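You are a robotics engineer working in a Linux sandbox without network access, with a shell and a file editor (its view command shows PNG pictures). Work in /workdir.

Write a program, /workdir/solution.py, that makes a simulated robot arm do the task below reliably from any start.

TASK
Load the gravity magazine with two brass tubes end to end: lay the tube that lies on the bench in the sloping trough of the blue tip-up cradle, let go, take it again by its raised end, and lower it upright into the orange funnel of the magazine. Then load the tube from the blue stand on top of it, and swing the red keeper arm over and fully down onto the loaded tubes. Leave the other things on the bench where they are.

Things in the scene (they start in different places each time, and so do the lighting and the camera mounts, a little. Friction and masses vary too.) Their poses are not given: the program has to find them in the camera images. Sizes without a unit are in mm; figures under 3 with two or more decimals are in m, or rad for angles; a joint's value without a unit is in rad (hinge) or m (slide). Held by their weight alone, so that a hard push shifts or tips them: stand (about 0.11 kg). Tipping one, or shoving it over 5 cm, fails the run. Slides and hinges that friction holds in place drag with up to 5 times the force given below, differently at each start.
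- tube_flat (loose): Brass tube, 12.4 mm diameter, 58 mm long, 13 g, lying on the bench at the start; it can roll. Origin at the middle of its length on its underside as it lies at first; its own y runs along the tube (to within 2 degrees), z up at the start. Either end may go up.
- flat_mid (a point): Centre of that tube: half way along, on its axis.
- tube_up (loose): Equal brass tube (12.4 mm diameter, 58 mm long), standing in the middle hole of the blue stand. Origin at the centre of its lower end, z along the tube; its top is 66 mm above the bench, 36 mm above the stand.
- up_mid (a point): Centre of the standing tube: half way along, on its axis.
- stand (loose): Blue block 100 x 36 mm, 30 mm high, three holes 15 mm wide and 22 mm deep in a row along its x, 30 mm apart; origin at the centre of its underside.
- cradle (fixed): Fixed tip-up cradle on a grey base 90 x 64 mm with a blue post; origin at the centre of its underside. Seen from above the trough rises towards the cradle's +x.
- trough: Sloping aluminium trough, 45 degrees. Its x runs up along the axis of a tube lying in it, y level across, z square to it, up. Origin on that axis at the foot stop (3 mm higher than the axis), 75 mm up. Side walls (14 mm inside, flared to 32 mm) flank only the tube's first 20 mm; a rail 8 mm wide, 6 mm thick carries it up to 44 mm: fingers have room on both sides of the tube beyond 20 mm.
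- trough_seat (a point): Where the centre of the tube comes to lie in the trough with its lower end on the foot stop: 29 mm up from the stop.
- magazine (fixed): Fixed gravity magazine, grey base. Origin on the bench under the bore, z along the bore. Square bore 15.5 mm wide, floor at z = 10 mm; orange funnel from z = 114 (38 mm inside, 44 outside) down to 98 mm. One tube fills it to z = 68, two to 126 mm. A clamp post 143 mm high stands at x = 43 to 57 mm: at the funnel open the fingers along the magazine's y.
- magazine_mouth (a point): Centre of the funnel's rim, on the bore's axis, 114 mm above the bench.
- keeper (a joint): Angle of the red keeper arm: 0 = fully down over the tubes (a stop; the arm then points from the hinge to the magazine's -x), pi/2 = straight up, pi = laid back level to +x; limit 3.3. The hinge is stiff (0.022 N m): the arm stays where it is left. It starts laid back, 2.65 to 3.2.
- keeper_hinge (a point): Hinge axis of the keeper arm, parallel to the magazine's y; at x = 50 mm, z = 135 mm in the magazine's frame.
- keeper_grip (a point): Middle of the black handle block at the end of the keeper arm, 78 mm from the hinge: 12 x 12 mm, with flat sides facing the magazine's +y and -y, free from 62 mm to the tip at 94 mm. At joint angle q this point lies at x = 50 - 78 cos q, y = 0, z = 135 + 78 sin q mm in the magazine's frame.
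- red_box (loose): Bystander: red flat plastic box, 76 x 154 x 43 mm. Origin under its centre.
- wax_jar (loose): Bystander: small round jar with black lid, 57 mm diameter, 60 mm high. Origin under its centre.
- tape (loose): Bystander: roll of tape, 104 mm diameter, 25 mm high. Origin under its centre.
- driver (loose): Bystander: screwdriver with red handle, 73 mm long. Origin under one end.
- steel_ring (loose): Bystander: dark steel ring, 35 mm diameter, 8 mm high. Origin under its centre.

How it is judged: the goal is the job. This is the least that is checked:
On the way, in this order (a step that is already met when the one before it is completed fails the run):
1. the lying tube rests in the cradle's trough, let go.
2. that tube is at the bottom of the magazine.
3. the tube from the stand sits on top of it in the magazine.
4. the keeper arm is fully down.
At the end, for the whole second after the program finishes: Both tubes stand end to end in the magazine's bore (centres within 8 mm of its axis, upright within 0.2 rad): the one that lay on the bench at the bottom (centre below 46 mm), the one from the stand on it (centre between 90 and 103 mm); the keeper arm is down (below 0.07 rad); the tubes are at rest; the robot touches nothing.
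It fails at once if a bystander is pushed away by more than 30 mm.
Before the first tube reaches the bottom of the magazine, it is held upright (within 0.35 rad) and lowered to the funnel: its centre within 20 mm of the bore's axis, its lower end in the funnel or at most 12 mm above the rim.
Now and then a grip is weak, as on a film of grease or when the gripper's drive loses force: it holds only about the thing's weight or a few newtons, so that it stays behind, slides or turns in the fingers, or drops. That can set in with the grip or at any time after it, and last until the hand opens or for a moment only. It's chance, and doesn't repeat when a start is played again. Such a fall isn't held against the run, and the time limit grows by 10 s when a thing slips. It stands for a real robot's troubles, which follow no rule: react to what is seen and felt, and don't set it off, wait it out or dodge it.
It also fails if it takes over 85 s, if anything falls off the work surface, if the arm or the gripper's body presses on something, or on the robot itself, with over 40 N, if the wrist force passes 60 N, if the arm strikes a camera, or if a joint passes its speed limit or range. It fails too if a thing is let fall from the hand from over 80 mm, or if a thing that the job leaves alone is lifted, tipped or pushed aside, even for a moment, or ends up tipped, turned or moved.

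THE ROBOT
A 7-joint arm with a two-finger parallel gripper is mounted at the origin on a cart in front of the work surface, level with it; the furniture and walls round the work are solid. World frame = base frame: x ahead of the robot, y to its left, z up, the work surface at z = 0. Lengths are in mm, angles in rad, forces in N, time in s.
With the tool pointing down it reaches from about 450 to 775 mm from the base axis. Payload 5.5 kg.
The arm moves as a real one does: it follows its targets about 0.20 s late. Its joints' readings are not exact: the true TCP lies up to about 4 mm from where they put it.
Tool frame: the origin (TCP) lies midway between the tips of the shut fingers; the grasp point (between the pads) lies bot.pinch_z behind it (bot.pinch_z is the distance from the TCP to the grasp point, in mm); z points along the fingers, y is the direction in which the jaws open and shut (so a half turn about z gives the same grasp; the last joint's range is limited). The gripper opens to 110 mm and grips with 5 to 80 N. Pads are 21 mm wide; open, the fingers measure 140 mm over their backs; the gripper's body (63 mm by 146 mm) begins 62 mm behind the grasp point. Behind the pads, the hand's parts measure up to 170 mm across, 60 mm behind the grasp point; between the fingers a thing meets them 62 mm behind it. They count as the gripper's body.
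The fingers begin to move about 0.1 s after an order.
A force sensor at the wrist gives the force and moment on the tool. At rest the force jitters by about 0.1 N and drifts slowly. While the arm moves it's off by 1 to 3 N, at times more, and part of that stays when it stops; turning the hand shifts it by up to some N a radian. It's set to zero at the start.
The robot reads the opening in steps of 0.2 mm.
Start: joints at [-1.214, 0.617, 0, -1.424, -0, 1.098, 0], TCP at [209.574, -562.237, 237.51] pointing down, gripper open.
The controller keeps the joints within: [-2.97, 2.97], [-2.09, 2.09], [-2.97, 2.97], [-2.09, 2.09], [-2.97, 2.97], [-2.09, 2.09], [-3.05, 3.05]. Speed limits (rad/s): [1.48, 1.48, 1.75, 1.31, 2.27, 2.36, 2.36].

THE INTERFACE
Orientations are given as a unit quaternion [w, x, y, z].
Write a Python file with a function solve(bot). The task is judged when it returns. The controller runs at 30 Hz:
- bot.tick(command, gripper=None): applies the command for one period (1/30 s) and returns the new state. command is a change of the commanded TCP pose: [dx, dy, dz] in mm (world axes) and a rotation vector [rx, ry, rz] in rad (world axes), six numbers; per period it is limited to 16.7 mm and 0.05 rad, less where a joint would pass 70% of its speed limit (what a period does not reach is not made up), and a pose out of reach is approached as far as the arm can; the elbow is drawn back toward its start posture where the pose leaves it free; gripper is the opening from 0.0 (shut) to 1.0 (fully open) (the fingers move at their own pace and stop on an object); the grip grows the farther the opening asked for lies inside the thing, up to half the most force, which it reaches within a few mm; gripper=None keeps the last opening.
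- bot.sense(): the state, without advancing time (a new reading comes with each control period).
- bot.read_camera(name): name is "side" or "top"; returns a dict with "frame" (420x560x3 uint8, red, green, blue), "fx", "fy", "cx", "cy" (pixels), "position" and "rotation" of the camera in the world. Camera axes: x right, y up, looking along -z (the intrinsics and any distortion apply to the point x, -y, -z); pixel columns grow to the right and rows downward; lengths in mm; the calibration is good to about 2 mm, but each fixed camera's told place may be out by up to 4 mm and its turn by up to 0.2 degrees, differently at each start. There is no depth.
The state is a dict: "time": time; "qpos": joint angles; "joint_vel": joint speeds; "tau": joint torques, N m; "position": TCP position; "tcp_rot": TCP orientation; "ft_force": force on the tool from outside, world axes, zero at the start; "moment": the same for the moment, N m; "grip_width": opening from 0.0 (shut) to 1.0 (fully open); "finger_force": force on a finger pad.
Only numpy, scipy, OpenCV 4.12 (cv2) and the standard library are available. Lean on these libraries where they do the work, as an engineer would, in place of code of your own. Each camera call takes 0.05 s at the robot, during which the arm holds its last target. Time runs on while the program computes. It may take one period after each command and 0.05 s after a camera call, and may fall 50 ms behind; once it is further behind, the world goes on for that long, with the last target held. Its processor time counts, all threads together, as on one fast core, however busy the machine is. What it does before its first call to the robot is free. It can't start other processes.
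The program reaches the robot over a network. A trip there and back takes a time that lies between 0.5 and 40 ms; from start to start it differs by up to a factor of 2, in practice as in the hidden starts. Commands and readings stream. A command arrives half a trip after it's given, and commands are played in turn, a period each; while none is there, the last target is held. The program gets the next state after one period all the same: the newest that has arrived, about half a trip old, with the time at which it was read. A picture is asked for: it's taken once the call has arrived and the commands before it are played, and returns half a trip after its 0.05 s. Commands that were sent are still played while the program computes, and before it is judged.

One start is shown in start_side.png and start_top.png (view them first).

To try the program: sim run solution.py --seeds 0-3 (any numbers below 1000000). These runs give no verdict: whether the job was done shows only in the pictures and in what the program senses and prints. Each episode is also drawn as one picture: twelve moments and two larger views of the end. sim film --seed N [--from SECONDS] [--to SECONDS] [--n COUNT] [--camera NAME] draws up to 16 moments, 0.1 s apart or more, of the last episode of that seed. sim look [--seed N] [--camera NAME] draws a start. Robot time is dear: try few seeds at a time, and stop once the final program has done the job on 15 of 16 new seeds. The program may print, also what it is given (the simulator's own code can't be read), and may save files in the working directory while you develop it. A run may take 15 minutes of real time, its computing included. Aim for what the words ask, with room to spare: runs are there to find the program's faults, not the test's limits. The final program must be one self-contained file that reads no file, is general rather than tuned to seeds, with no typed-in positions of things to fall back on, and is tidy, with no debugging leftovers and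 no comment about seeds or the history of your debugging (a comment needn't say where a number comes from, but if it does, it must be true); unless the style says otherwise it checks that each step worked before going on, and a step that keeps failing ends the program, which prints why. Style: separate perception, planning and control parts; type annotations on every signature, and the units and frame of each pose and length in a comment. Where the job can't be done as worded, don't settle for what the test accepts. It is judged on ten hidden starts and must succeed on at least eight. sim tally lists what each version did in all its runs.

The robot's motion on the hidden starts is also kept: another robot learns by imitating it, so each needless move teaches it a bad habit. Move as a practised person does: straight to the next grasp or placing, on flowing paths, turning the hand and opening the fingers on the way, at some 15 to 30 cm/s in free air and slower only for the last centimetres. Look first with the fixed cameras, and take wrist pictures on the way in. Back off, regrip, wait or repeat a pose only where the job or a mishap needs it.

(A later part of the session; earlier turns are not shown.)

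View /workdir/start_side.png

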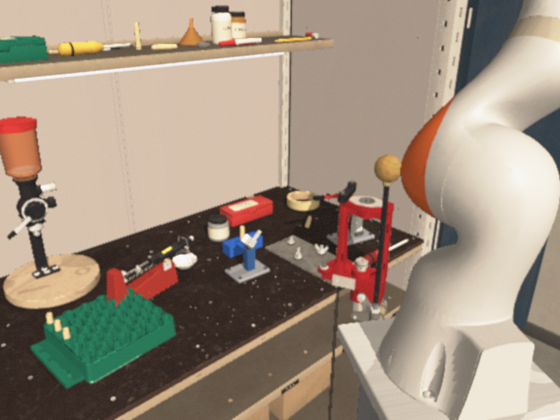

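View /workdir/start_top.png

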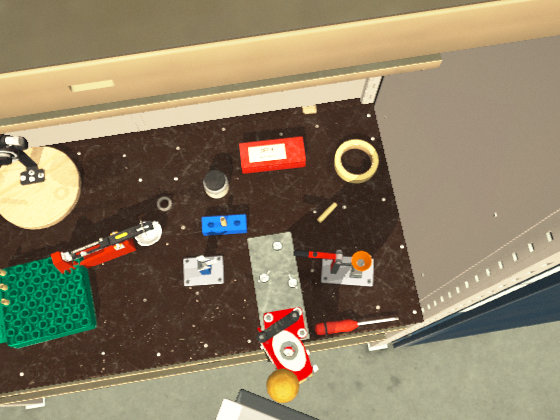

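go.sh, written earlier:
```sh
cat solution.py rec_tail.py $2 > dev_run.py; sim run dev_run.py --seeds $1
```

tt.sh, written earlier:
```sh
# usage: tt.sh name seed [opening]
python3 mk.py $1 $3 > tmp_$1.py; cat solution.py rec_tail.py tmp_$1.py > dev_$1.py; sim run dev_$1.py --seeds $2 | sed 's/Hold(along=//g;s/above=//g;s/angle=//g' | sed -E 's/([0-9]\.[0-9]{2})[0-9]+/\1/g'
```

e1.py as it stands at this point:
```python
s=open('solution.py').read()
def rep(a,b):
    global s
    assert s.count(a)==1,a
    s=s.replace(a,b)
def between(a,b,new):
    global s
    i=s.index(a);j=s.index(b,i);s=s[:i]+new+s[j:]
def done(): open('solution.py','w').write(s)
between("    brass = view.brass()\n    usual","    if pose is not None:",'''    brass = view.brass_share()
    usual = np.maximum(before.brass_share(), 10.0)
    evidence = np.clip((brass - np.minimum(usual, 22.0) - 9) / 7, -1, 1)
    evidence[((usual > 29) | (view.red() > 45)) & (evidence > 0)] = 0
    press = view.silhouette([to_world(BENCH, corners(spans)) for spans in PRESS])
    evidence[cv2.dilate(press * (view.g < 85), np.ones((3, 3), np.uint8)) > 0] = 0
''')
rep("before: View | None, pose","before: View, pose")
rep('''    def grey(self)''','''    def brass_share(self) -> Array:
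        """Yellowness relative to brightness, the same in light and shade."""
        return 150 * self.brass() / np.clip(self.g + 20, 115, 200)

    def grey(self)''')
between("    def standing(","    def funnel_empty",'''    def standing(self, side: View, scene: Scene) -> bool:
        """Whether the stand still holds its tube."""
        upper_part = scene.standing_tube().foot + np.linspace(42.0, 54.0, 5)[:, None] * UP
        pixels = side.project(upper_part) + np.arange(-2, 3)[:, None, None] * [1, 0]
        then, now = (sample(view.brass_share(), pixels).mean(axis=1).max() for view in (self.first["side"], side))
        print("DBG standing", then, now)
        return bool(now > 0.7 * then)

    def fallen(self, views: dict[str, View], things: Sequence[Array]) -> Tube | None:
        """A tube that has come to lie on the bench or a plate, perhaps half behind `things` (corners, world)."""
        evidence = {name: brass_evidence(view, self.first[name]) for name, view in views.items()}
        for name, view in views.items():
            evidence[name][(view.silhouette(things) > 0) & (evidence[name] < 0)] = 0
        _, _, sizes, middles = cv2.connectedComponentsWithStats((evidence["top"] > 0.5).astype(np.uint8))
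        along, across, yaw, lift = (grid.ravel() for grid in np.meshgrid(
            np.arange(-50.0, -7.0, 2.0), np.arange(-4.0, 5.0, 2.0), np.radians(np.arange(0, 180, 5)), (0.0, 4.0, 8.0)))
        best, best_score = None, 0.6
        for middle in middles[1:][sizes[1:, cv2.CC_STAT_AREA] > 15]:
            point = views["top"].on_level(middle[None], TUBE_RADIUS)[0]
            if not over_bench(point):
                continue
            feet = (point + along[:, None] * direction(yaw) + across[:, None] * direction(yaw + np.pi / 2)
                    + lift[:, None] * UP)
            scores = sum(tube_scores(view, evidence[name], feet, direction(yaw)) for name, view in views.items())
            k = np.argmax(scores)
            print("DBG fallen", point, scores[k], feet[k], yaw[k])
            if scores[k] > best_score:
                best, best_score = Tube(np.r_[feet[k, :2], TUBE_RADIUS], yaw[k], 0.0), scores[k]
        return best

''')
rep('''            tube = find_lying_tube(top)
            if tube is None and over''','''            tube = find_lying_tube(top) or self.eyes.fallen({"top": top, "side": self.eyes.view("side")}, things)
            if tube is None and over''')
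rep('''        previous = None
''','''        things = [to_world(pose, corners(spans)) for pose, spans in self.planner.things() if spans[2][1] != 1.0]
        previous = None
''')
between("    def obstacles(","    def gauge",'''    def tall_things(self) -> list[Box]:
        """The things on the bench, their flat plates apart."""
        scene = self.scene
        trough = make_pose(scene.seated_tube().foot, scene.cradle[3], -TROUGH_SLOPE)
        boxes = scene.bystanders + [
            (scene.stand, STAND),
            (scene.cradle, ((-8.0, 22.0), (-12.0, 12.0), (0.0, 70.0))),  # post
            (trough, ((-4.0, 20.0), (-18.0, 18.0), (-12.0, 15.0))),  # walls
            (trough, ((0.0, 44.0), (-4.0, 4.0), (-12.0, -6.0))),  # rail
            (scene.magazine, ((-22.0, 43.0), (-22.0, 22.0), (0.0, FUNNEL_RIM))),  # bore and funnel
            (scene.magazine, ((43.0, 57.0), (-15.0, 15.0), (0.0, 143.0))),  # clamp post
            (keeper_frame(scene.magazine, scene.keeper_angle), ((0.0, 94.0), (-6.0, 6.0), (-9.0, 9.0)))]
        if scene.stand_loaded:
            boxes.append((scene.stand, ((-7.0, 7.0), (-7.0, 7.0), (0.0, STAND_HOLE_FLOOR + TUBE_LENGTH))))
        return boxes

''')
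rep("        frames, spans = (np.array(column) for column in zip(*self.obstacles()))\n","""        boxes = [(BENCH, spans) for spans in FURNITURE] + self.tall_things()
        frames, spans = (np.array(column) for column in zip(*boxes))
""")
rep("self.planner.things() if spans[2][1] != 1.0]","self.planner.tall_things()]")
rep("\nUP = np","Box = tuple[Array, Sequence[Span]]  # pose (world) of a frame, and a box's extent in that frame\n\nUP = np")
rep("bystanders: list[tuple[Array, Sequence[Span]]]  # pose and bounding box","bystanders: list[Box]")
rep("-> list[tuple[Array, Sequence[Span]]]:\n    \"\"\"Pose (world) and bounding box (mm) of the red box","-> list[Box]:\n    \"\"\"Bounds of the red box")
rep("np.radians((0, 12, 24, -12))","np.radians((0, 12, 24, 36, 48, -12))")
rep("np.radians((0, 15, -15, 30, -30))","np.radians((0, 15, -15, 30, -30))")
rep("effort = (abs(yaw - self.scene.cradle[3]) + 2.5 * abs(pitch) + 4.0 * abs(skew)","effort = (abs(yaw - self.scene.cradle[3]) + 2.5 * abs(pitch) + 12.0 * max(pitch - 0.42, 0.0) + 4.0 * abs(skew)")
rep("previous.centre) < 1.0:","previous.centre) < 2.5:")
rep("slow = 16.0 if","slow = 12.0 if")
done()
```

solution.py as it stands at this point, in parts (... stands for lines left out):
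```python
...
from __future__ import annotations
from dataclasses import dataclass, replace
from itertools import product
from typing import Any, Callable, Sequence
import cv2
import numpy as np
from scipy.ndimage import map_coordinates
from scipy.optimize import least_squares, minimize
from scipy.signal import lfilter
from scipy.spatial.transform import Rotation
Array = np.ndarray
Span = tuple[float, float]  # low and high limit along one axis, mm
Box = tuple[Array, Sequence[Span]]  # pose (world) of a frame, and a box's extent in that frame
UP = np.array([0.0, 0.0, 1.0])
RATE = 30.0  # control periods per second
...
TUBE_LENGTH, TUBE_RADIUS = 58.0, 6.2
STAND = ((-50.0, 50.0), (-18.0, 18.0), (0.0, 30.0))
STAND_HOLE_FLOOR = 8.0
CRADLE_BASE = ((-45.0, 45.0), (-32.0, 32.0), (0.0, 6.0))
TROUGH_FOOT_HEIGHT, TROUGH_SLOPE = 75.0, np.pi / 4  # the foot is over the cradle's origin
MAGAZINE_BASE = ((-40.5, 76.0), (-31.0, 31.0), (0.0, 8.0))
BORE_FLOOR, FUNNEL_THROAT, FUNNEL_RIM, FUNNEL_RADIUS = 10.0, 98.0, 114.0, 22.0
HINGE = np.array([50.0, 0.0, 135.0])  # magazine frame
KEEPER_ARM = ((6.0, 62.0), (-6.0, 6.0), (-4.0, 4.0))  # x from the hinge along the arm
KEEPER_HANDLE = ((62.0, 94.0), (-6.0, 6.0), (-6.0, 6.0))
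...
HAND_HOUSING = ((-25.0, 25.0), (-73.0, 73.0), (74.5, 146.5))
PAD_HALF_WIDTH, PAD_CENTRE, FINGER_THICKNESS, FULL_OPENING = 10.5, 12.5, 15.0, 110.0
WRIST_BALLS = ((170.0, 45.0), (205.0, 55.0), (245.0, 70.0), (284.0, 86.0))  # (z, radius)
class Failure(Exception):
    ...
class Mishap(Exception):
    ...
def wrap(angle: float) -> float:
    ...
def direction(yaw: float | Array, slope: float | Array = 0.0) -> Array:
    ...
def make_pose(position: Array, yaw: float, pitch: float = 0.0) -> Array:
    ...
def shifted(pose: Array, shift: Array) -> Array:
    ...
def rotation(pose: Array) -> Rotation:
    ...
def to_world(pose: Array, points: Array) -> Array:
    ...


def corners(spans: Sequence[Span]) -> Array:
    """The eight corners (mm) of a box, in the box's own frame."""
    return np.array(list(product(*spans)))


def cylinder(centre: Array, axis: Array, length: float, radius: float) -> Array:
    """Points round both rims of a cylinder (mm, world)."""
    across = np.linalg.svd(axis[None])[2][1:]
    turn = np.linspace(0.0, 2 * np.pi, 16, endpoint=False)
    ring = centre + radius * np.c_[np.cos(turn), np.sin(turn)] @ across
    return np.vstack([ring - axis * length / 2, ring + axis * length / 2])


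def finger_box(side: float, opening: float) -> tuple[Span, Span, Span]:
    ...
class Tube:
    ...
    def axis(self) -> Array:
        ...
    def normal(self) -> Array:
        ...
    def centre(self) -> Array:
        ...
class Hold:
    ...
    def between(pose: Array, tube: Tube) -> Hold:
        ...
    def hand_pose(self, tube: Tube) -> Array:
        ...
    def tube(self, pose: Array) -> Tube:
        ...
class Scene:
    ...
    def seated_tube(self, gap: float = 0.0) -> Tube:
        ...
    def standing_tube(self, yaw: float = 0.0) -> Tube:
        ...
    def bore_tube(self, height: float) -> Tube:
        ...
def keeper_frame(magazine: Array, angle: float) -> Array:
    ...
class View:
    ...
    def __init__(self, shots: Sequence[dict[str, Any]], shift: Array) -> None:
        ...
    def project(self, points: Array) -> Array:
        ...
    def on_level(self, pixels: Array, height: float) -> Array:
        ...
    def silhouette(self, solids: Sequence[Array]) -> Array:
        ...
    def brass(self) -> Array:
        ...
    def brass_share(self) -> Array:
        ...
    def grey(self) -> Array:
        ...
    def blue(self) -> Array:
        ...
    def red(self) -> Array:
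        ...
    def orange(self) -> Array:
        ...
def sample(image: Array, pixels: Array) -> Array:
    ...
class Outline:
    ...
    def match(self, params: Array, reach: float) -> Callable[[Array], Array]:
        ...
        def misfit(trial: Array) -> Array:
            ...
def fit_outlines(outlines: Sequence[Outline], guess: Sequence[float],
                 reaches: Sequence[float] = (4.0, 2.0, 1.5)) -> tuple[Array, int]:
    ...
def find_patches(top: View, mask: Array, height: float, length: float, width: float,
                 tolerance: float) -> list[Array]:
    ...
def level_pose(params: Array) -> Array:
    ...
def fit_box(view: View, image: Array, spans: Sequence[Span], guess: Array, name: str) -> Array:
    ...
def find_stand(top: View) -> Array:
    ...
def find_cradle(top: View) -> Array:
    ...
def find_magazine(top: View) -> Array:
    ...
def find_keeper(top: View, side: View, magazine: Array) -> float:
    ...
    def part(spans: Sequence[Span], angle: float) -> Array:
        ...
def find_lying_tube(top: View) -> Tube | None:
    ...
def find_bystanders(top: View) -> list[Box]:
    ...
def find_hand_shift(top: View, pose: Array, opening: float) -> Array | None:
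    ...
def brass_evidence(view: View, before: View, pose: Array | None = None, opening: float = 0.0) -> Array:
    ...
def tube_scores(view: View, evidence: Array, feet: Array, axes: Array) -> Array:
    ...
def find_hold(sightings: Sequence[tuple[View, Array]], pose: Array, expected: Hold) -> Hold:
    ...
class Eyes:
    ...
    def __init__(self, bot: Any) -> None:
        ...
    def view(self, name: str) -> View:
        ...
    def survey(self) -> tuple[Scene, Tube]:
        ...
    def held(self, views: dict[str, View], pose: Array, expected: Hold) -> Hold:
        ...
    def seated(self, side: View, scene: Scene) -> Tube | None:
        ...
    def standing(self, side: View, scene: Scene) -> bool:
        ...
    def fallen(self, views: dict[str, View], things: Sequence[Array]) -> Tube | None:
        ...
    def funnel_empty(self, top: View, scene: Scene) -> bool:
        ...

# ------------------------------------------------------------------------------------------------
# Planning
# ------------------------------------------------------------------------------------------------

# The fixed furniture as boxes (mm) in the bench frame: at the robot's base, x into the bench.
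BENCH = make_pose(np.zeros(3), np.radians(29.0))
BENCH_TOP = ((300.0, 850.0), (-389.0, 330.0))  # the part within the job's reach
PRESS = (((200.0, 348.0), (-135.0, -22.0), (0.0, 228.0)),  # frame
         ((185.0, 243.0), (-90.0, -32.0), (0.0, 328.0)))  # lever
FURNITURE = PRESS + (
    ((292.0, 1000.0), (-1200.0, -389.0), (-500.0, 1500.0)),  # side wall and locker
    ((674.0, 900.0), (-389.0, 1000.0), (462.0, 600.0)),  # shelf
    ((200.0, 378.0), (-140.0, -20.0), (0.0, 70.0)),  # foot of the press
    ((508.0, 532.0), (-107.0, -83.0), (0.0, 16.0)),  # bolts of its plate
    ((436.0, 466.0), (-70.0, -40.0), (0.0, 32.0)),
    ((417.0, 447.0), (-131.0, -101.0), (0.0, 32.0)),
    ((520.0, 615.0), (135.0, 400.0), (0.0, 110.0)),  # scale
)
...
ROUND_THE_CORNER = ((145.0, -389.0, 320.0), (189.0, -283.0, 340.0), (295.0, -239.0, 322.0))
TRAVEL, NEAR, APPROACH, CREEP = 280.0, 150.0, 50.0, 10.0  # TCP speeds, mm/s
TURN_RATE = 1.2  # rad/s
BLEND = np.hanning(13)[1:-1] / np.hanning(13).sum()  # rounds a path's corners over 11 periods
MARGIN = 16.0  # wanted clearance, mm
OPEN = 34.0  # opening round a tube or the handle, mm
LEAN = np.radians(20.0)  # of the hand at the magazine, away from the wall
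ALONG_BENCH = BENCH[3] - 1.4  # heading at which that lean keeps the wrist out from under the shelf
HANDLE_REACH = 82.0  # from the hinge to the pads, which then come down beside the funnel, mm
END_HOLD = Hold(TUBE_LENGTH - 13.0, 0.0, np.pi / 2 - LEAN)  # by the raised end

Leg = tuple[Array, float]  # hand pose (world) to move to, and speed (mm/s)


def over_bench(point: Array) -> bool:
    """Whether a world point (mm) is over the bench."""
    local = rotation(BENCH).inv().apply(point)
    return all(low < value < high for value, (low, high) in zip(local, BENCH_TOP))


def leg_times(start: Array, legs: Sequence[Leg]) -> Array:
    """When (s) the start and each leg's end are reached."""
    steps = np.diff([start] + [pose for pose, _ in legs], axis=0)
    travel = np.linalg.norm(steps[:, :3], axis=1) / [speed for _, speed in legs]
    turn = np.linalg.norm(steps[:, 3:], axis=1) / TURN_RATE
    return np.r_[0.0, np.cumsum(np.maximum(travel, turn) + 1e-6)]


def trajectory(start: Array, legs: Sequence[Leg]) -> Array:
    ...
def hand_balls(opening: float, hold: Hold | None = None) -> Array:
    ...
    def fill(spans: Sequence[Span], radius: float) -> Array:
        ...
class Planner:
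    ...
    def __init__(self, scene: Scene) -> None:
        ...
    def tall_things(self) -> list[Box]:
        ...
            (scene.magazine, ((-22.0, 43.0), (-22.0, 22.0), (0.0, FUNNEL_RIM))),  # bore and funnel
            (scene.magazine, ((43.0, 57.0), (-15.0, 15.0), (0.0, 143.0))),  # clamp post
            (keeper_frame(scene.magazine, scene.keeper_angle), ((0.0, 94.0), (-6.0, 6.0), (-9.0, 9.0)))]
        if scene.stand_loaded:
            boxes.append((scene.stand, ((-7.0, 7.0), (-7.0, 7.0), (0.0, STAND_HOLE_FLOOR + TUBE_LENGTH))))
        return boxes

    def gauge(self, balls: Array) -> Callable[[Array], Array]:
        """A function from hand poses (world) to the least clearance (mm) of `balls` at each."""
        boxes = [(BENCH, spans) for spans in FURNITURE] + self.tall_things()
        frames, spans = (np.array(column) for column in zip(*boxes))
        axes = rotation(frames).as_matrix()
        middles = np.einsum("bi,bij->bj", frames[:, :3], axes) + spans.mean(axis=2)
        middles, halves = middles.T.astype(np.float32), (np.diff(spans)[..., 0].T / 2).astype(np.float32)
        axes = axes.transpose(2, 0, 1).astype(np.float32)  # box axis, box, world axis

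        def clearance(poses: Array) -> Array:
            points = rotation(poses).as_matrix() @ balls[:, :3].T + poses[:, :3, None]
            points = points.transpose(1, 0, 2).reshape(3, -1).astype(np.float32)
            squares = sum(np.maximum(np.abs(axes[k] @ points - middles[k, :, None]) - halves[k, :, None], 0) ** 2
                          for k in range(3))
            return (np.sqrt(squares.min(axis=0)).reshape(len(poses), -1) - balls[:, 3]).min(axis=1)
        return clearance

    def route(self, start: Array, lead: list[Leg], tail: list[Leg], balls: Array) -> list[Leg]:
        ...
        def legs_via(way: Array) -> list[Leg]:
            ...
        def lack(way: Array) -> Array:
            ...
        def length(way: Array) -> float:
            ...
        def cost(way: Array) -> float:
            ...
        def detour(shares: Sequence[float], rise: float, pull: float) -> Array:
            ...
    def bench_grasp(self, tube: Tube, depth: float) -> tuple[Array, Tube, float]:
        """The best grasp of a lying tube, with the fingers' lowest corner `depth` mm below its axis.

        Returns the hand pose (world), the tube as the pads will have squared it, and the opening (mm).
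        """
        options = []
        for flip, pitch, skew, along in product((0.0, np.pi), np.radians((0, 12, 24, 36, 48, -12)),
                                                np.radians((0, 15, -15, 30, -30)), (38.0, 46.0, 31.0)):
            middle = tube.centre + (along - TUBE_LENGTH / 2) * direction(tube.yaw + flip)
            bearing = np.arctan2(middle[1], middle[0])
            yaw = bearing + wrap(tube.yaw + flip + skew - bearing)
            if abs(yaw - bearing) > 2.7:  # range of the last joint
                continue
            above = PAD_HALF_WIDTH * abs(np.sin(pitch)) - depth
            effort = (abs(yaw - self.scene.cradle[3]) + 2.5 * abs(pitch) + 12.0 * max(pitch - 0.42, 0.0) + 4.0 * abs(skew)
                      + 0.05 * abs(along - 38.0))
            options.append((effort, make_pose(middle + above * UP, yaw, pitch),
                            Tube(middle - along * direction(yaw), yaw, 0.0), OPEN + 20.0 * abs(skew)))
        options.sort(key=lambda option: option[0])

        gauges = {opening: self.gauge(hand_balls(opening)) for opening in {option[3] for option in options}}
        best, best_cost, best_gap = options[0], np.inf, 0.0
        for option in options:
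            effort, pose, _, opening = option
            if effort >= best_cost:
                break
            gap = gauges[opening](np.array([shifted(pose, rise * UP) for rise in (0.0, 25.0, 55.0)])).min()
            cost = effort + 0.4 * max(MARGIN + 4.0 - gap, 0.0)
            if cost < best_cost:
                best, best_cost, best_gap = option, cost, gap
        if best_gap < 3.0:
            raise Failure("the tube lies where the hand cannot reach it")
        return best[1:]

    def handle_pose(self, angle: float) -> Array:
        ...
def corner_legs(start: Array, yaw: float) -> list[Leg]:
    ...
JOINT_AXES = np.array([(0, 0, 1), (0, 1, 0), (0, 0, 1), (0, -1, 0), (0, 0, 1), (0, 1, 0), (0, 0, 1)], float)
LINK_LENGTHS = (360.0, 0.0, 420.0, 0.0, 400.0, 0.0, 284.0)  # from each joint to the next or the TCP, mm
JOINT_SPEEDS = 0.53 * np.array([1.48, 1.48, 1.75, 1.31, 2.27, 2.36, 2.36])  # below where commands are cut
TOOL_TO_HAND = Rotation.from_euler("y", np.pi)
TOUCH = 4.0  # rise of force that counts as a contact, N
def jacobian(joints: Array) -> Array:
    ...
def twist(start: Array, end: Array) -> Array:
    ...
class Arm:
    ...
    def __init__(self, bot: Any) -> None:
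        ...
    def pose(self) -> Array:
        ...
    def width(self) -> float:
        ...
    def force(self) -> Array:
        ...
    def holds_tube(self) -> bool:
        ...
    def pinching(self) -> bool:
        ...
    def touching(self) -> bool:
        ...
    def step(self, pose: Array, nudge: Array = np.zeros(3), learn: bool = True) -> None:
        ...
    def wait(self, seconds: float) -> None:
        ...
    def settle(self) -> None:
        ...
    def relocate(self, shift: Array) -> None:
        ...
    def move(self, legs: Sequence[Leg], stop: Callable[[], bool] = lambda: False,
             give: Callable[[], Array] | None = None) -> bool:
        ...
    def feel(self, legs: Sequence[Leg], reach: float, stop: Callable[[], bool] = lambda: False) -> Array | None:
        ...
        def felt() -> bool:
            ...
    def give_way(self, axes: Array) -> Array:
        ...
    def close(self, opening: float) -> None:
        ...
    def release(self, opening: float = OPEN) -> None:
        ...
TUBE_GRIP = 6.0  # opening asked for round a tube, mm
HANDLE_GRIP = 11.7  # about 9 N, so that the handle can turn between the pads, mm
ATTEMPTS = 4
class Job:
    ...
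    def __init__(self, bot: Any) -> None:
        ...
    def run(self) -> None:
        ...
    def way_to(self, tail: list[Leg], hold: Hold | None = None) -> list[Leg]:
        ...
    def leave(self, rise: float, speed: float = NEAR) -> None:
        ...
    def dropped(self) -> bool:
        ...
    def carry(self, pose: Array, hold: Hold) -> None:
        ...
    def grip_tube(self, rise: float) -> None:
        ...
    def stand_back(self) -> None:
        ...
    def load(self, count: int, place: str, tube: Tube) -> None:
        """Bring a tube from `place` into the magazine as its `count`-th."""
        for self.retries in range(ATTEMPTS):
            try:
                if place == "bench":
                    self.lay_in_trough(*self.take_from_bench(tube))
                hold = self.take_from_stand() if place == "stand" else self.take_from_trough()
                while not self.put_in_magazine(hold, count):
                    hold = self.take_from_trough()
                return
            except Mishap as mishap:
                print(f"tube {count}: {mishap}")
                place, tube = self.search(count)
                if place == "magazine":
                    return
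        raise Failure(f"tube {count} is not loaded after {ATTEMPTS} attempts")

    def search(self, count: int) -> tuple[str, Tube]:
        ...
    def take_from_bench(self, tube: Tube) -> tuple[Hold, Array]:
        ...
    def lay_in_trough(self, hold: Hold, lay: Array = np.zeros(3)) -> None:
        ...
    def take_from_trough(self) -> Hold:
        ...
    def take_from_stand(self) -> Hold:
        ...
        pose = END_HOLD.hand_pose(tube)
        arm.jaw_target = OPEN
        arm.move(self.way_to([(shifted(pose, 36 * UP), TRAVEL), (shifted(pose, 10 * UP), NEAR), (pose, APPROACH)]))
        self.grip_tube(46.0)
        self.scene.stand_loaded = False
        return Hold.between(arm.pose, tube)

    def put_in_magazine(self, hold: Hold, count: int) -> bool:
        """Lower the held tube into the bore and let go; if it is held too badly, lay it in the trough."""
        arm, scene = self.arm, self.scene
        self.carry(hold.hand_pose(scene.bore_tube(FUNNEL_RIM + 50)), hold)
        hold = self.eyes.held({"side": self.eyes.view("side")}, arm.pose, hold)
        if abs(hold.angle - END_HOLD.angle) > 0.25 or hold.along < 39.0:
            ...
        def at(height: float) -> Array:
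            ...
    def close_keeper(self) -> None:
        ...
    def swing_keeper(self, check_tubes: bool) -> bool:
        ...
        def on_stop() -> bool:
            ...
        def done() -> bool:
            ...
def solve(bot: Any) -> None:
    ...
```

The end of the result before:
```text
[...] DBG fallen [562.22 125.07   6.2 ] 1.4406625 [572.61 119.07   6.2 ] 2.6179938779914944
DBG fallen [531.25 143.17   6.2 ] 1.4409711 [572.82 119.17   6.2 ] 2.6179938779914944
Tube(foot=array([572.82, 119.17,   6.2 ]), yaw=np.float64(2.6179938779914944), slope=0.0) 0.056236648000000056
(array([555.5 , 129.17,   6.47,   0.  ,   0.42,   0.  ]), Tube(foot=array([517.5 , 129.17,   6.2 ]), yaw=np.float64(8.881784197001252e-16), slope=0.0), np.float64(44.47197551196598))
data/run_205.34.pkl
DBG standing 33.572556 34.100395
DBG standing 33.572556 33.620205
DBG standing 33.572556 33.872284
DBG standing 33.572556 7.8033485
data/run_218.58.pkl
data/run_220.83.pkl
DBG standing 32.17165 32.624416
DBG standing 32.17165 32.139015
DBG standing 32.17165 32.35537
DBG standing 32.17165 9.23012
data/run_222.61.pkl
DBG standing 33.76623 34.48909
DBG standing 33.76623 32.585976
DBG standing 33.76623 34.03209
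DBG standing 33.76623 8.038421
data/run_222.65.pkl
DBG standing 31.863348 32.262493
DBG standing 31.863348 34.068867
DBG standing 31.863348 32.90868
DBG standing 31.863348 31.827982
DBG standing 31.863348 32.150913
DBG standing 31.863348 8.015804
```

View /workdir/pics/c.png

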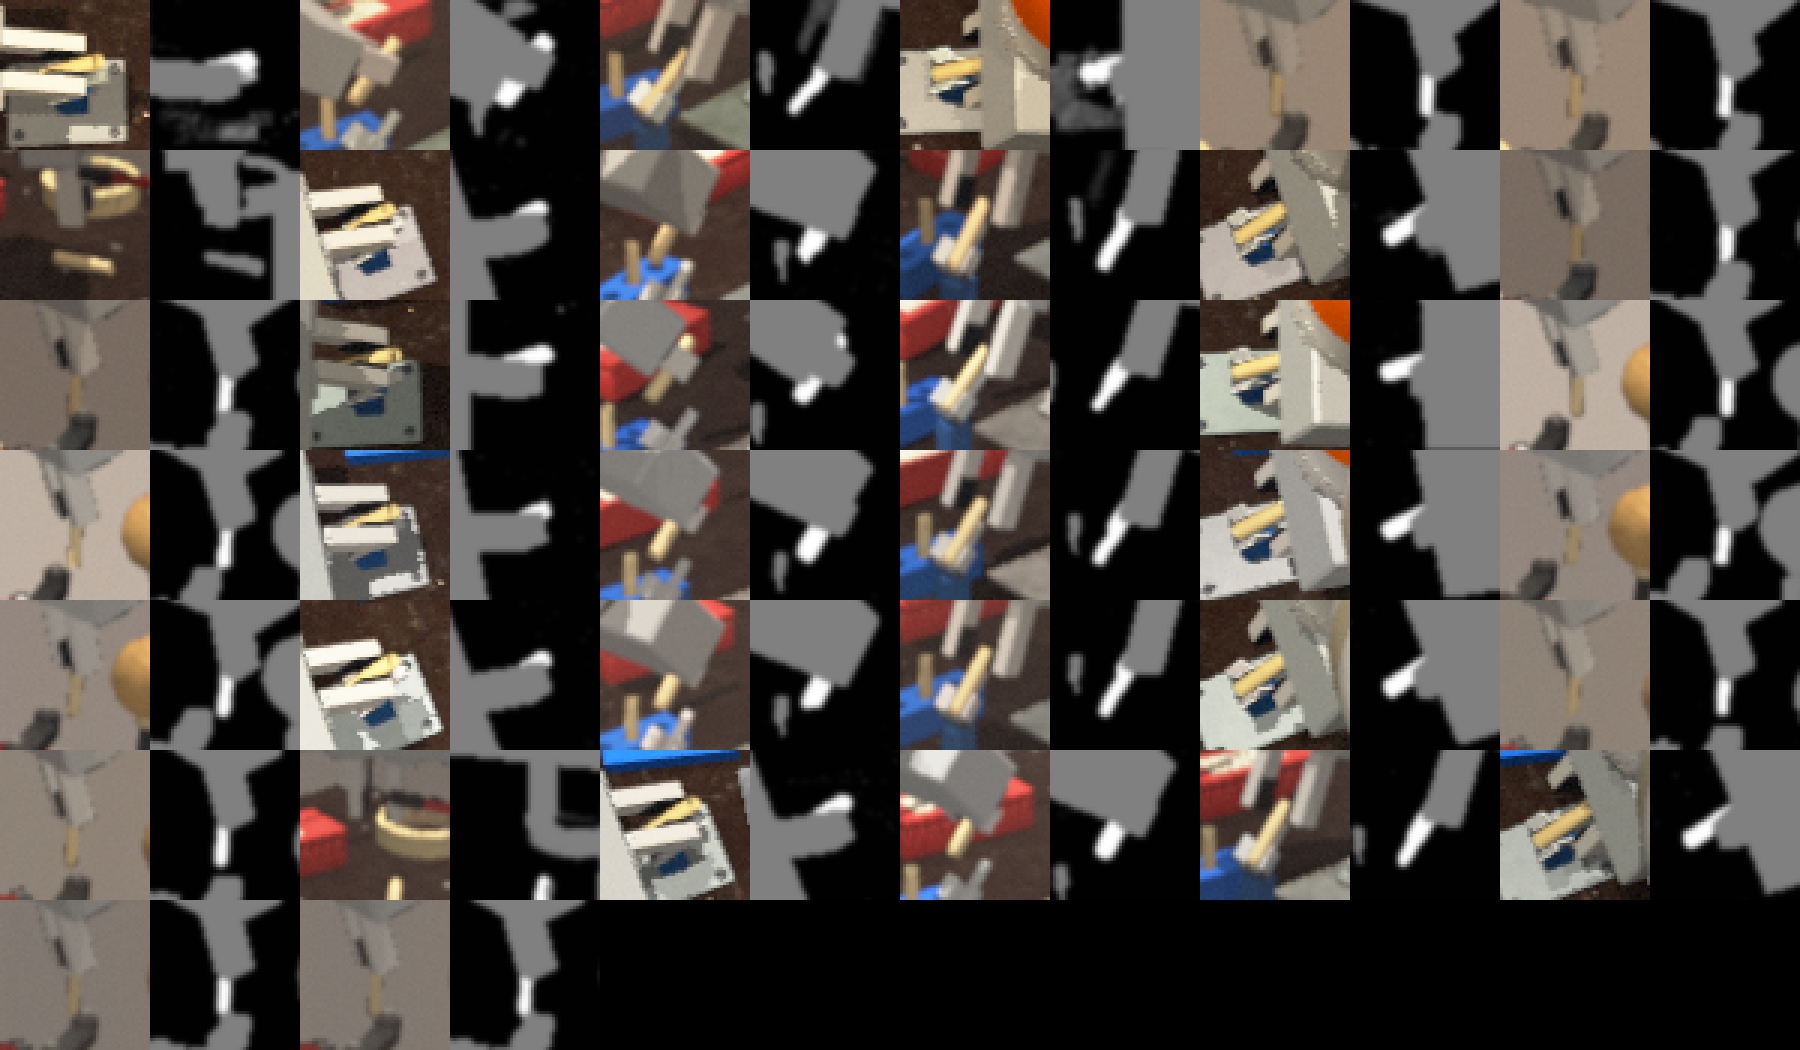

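```bash
cd /workdir; cat ed.py - > e1.py <<'E'
rep("def gauge(self, balls: Array) ->","def gauge(self, balls: Array, plates: Sequence[Box] = ()) ->")
rep("for spans in FURNITURE] + self.tall_things()","for spans in FURNITURE] + self.tall_things() + list(plates)")
rep("        gauges = {opening: self.gauge(hand_balls(opening)) for","""        plates = [plate for plate in ((self.scene.cradle, CRADLE_BASE), (self.scene.magazine, MAGAZINE_BASE))
                  if not is_over(plate, tube.centre)]
        gauges = {opening: self.gauge(hand_balls(opening), plates) for""")
between("def over_bench","def leg_times","")
rep("def cylinder(",'''def is_over(box: Box, point: Array) -> bool:
    """Whether a world point (mm) is over the footprint of a level box."""
    local = rotation(box[0]).inv().apply(point - box[0][:3])
    return all(low < value < high for value, (low, high) in zip(local[:2], box[1]))


def cylinder(''')
s=s.replace("over_bench(","is_over(BENCH_TOP, ")
rep("BENCH_TOP = ((300.0, 850.0), (-389.0, 330.0))","BENCH_TOP = (BENCH, ((300.0, 850.0), (-389.0, 330.0)))")
done()
E
python3 e1.py
cat > t_probe.py <<'E'

_rel=Arm.release
def _release(self,opening=OPEN):
    import sys
    if sys._getframe(1).f_code.co_name=='put_in_magazine':
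        self.wait(.3);c=self.target.copy();r=[]
        for a in (0,np.pi,np.pi/2,-np.pi/2):
            d=direction(c[3]+a);self.wait(.2);f0=self.state['ft_force']
            self.move([(shifted(c,4*d),3.)],lambda:(f0-self.state['ft_force'])@d>1.5);r.append((self.pose[:3]-c[:3])@d)
            self.step(c);self.wait(.2)
        print('PROBE free',np.array(r),'centre f,across',round((r[0]-r[1])/2,2),round((r[2]-r[3])/2,2))
    _rel(self,opening)
Arm.release=_release
E
sh go.sh 9-12 t_probe.py | grep -E "seed|PROBE|insert|shift|keeper|peaks|stopped|tube"; sh tt.sh drop1 6 | grep -v DBG
```

```text
seed 9: ran (46.63 s, 0.07 s of it while the program computed)
  peaks (forces smoothed over 0.04 s; joint_speed as a share of its limit): {'wrist_N': 16.88, 'joint_speed': 0.69}
    [8.2] DBG hand shift [3.47 1.32] 136
    [12.6] DBG hand shift [-0.24 -1.33] 77
    [18.2] DBG insert None 77.44837165215472
    [24.8] PROBE free [3.19 2.   2.   1.45] centre f,across 0.6 0.27
    [32.8] DBG insert None 77.59566491492943
    [39.3] PROBE free [3.76 0.74 2.52 1.08] centre f,across 1.51 0.72
    [44.1] DBG keeper [-2.78  2.57 14.42] -2.2833939752385817 0
    [45.3] both tubes are loaded and the keeper is down
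seed 10: ran (48.13 s, 0.08 s of it while the program computed)
  peaks (forces smoothed over 0.04 s; joint_speed as a share of its limit): {'wrist_N': 15.24, 'joint_speed': 0.68}
    [8.8] DBG hand shift [-1.8   0.84] 111
    [13.1] DBG hand shift [ 0.19 -1.27] 81
    [18.8] DBG insert None 77.43315444166355
    [25.5] PROBE free [2.   3.07 2.6  0.98] centre f,across -0.54 0.81
    [32.8] DBG insert [-0.26 -0.27  5.44] 96.62415395278286
    [34.4] DBG insert None 77.6810861563751
    [40.6] PROBE free [3.77 0.32 3.06 0.5 ] centre f,across 1.73 1.28
    [45.6] DBG keeper [-2.14 -0.69 12.29] -3.810432463575694 0
    [46.8] both tubes are loaded and the keeper is down
seed 11: ran (46.89 s, 0.44 s of it while the program computed)
  peaks (forces smoothed over 0.04 s; joint_speed as a share of its limit): {'wrist_N': 35.27, 'joint_speed': 0.63}
    [9.4] DBG hand shift [-7.33 -2.27] 93
    [13.2] DBG hand shift [-0.72 -0.77] 53
    [20.1] DBG insert None 77.4689272935617
    [25.7] PROBE free [ 1.06  3.8   0.57 -0.02] centre f,across -1.37 0.3
    [33.7] DBG insert None 77.62762942278367
    [39.3] PROBE free [2.31 2.84 0.47 0.03] centre f,across -0.27 0.22
    [44.4] DBG keeper [-5.05  8.81 12.68] 2.0635136973559014 0
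    [45.6] both tubes are loaded and the keeper is down
seed 12: ran (46.35 s, 0.06 s of it while the program computed)
  peaks (forces smoothed over 0.04 s; joint_speed as a share of its limit): {'wrist_N': 16.74, 'joint_speed': 0.66}
    [8.3] DBG hand shift [-1.59  1.38] 110
    [12.6] DBG hand shift [ 0.04 -1.01] 82
    [18.2] DBG insert None 77.35790383301716
    [24.7] PROBE free [2.61 2.05 2.91 0.61] centre f,across 0.28 1.15
    [32.7] DBG insert None 77.75275059623206
    [39.1] PROBE free [3.72 0.75 3.21 0.32] centre f,across 1.48 1.45
    [43.8] DBG keeper [-1.27  7.55 14.86] 0.09019171297025252 0
    [45.0] both tubes are loaded and the keeper is down
seed 9 drawn, picture: /workdir/pics/film_44_9.png
seed 10 drawn, picture: /workdir/pics/film_44_10.png
seed 11 drawn, picture: /workdir/pics/film_44_11.png
seed 12 drawn, picture: /workdir/pics/film_44_12.png
seed 6: ran (28.37 s, 0.67 s of it while the program computed)
  peaks (forces smoothed over 0.04 s; joint_speed as a share of its limit): {'wrist_N': 6.82, 'joint_speed': 0.61}
  printed:
    [7.0] TAMPER drop1
    [7.5] tube 1: the tube slipped out of the hand
    [23.5] tube 1: the tube is not in the trough
    [27.0] stopped: the tube lies where the hand cannot reach it
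    /workdir/data/run_205.06.pkl
seed 6 drawn, picture: /workdir/pics/film_45_6.png
1 run
```

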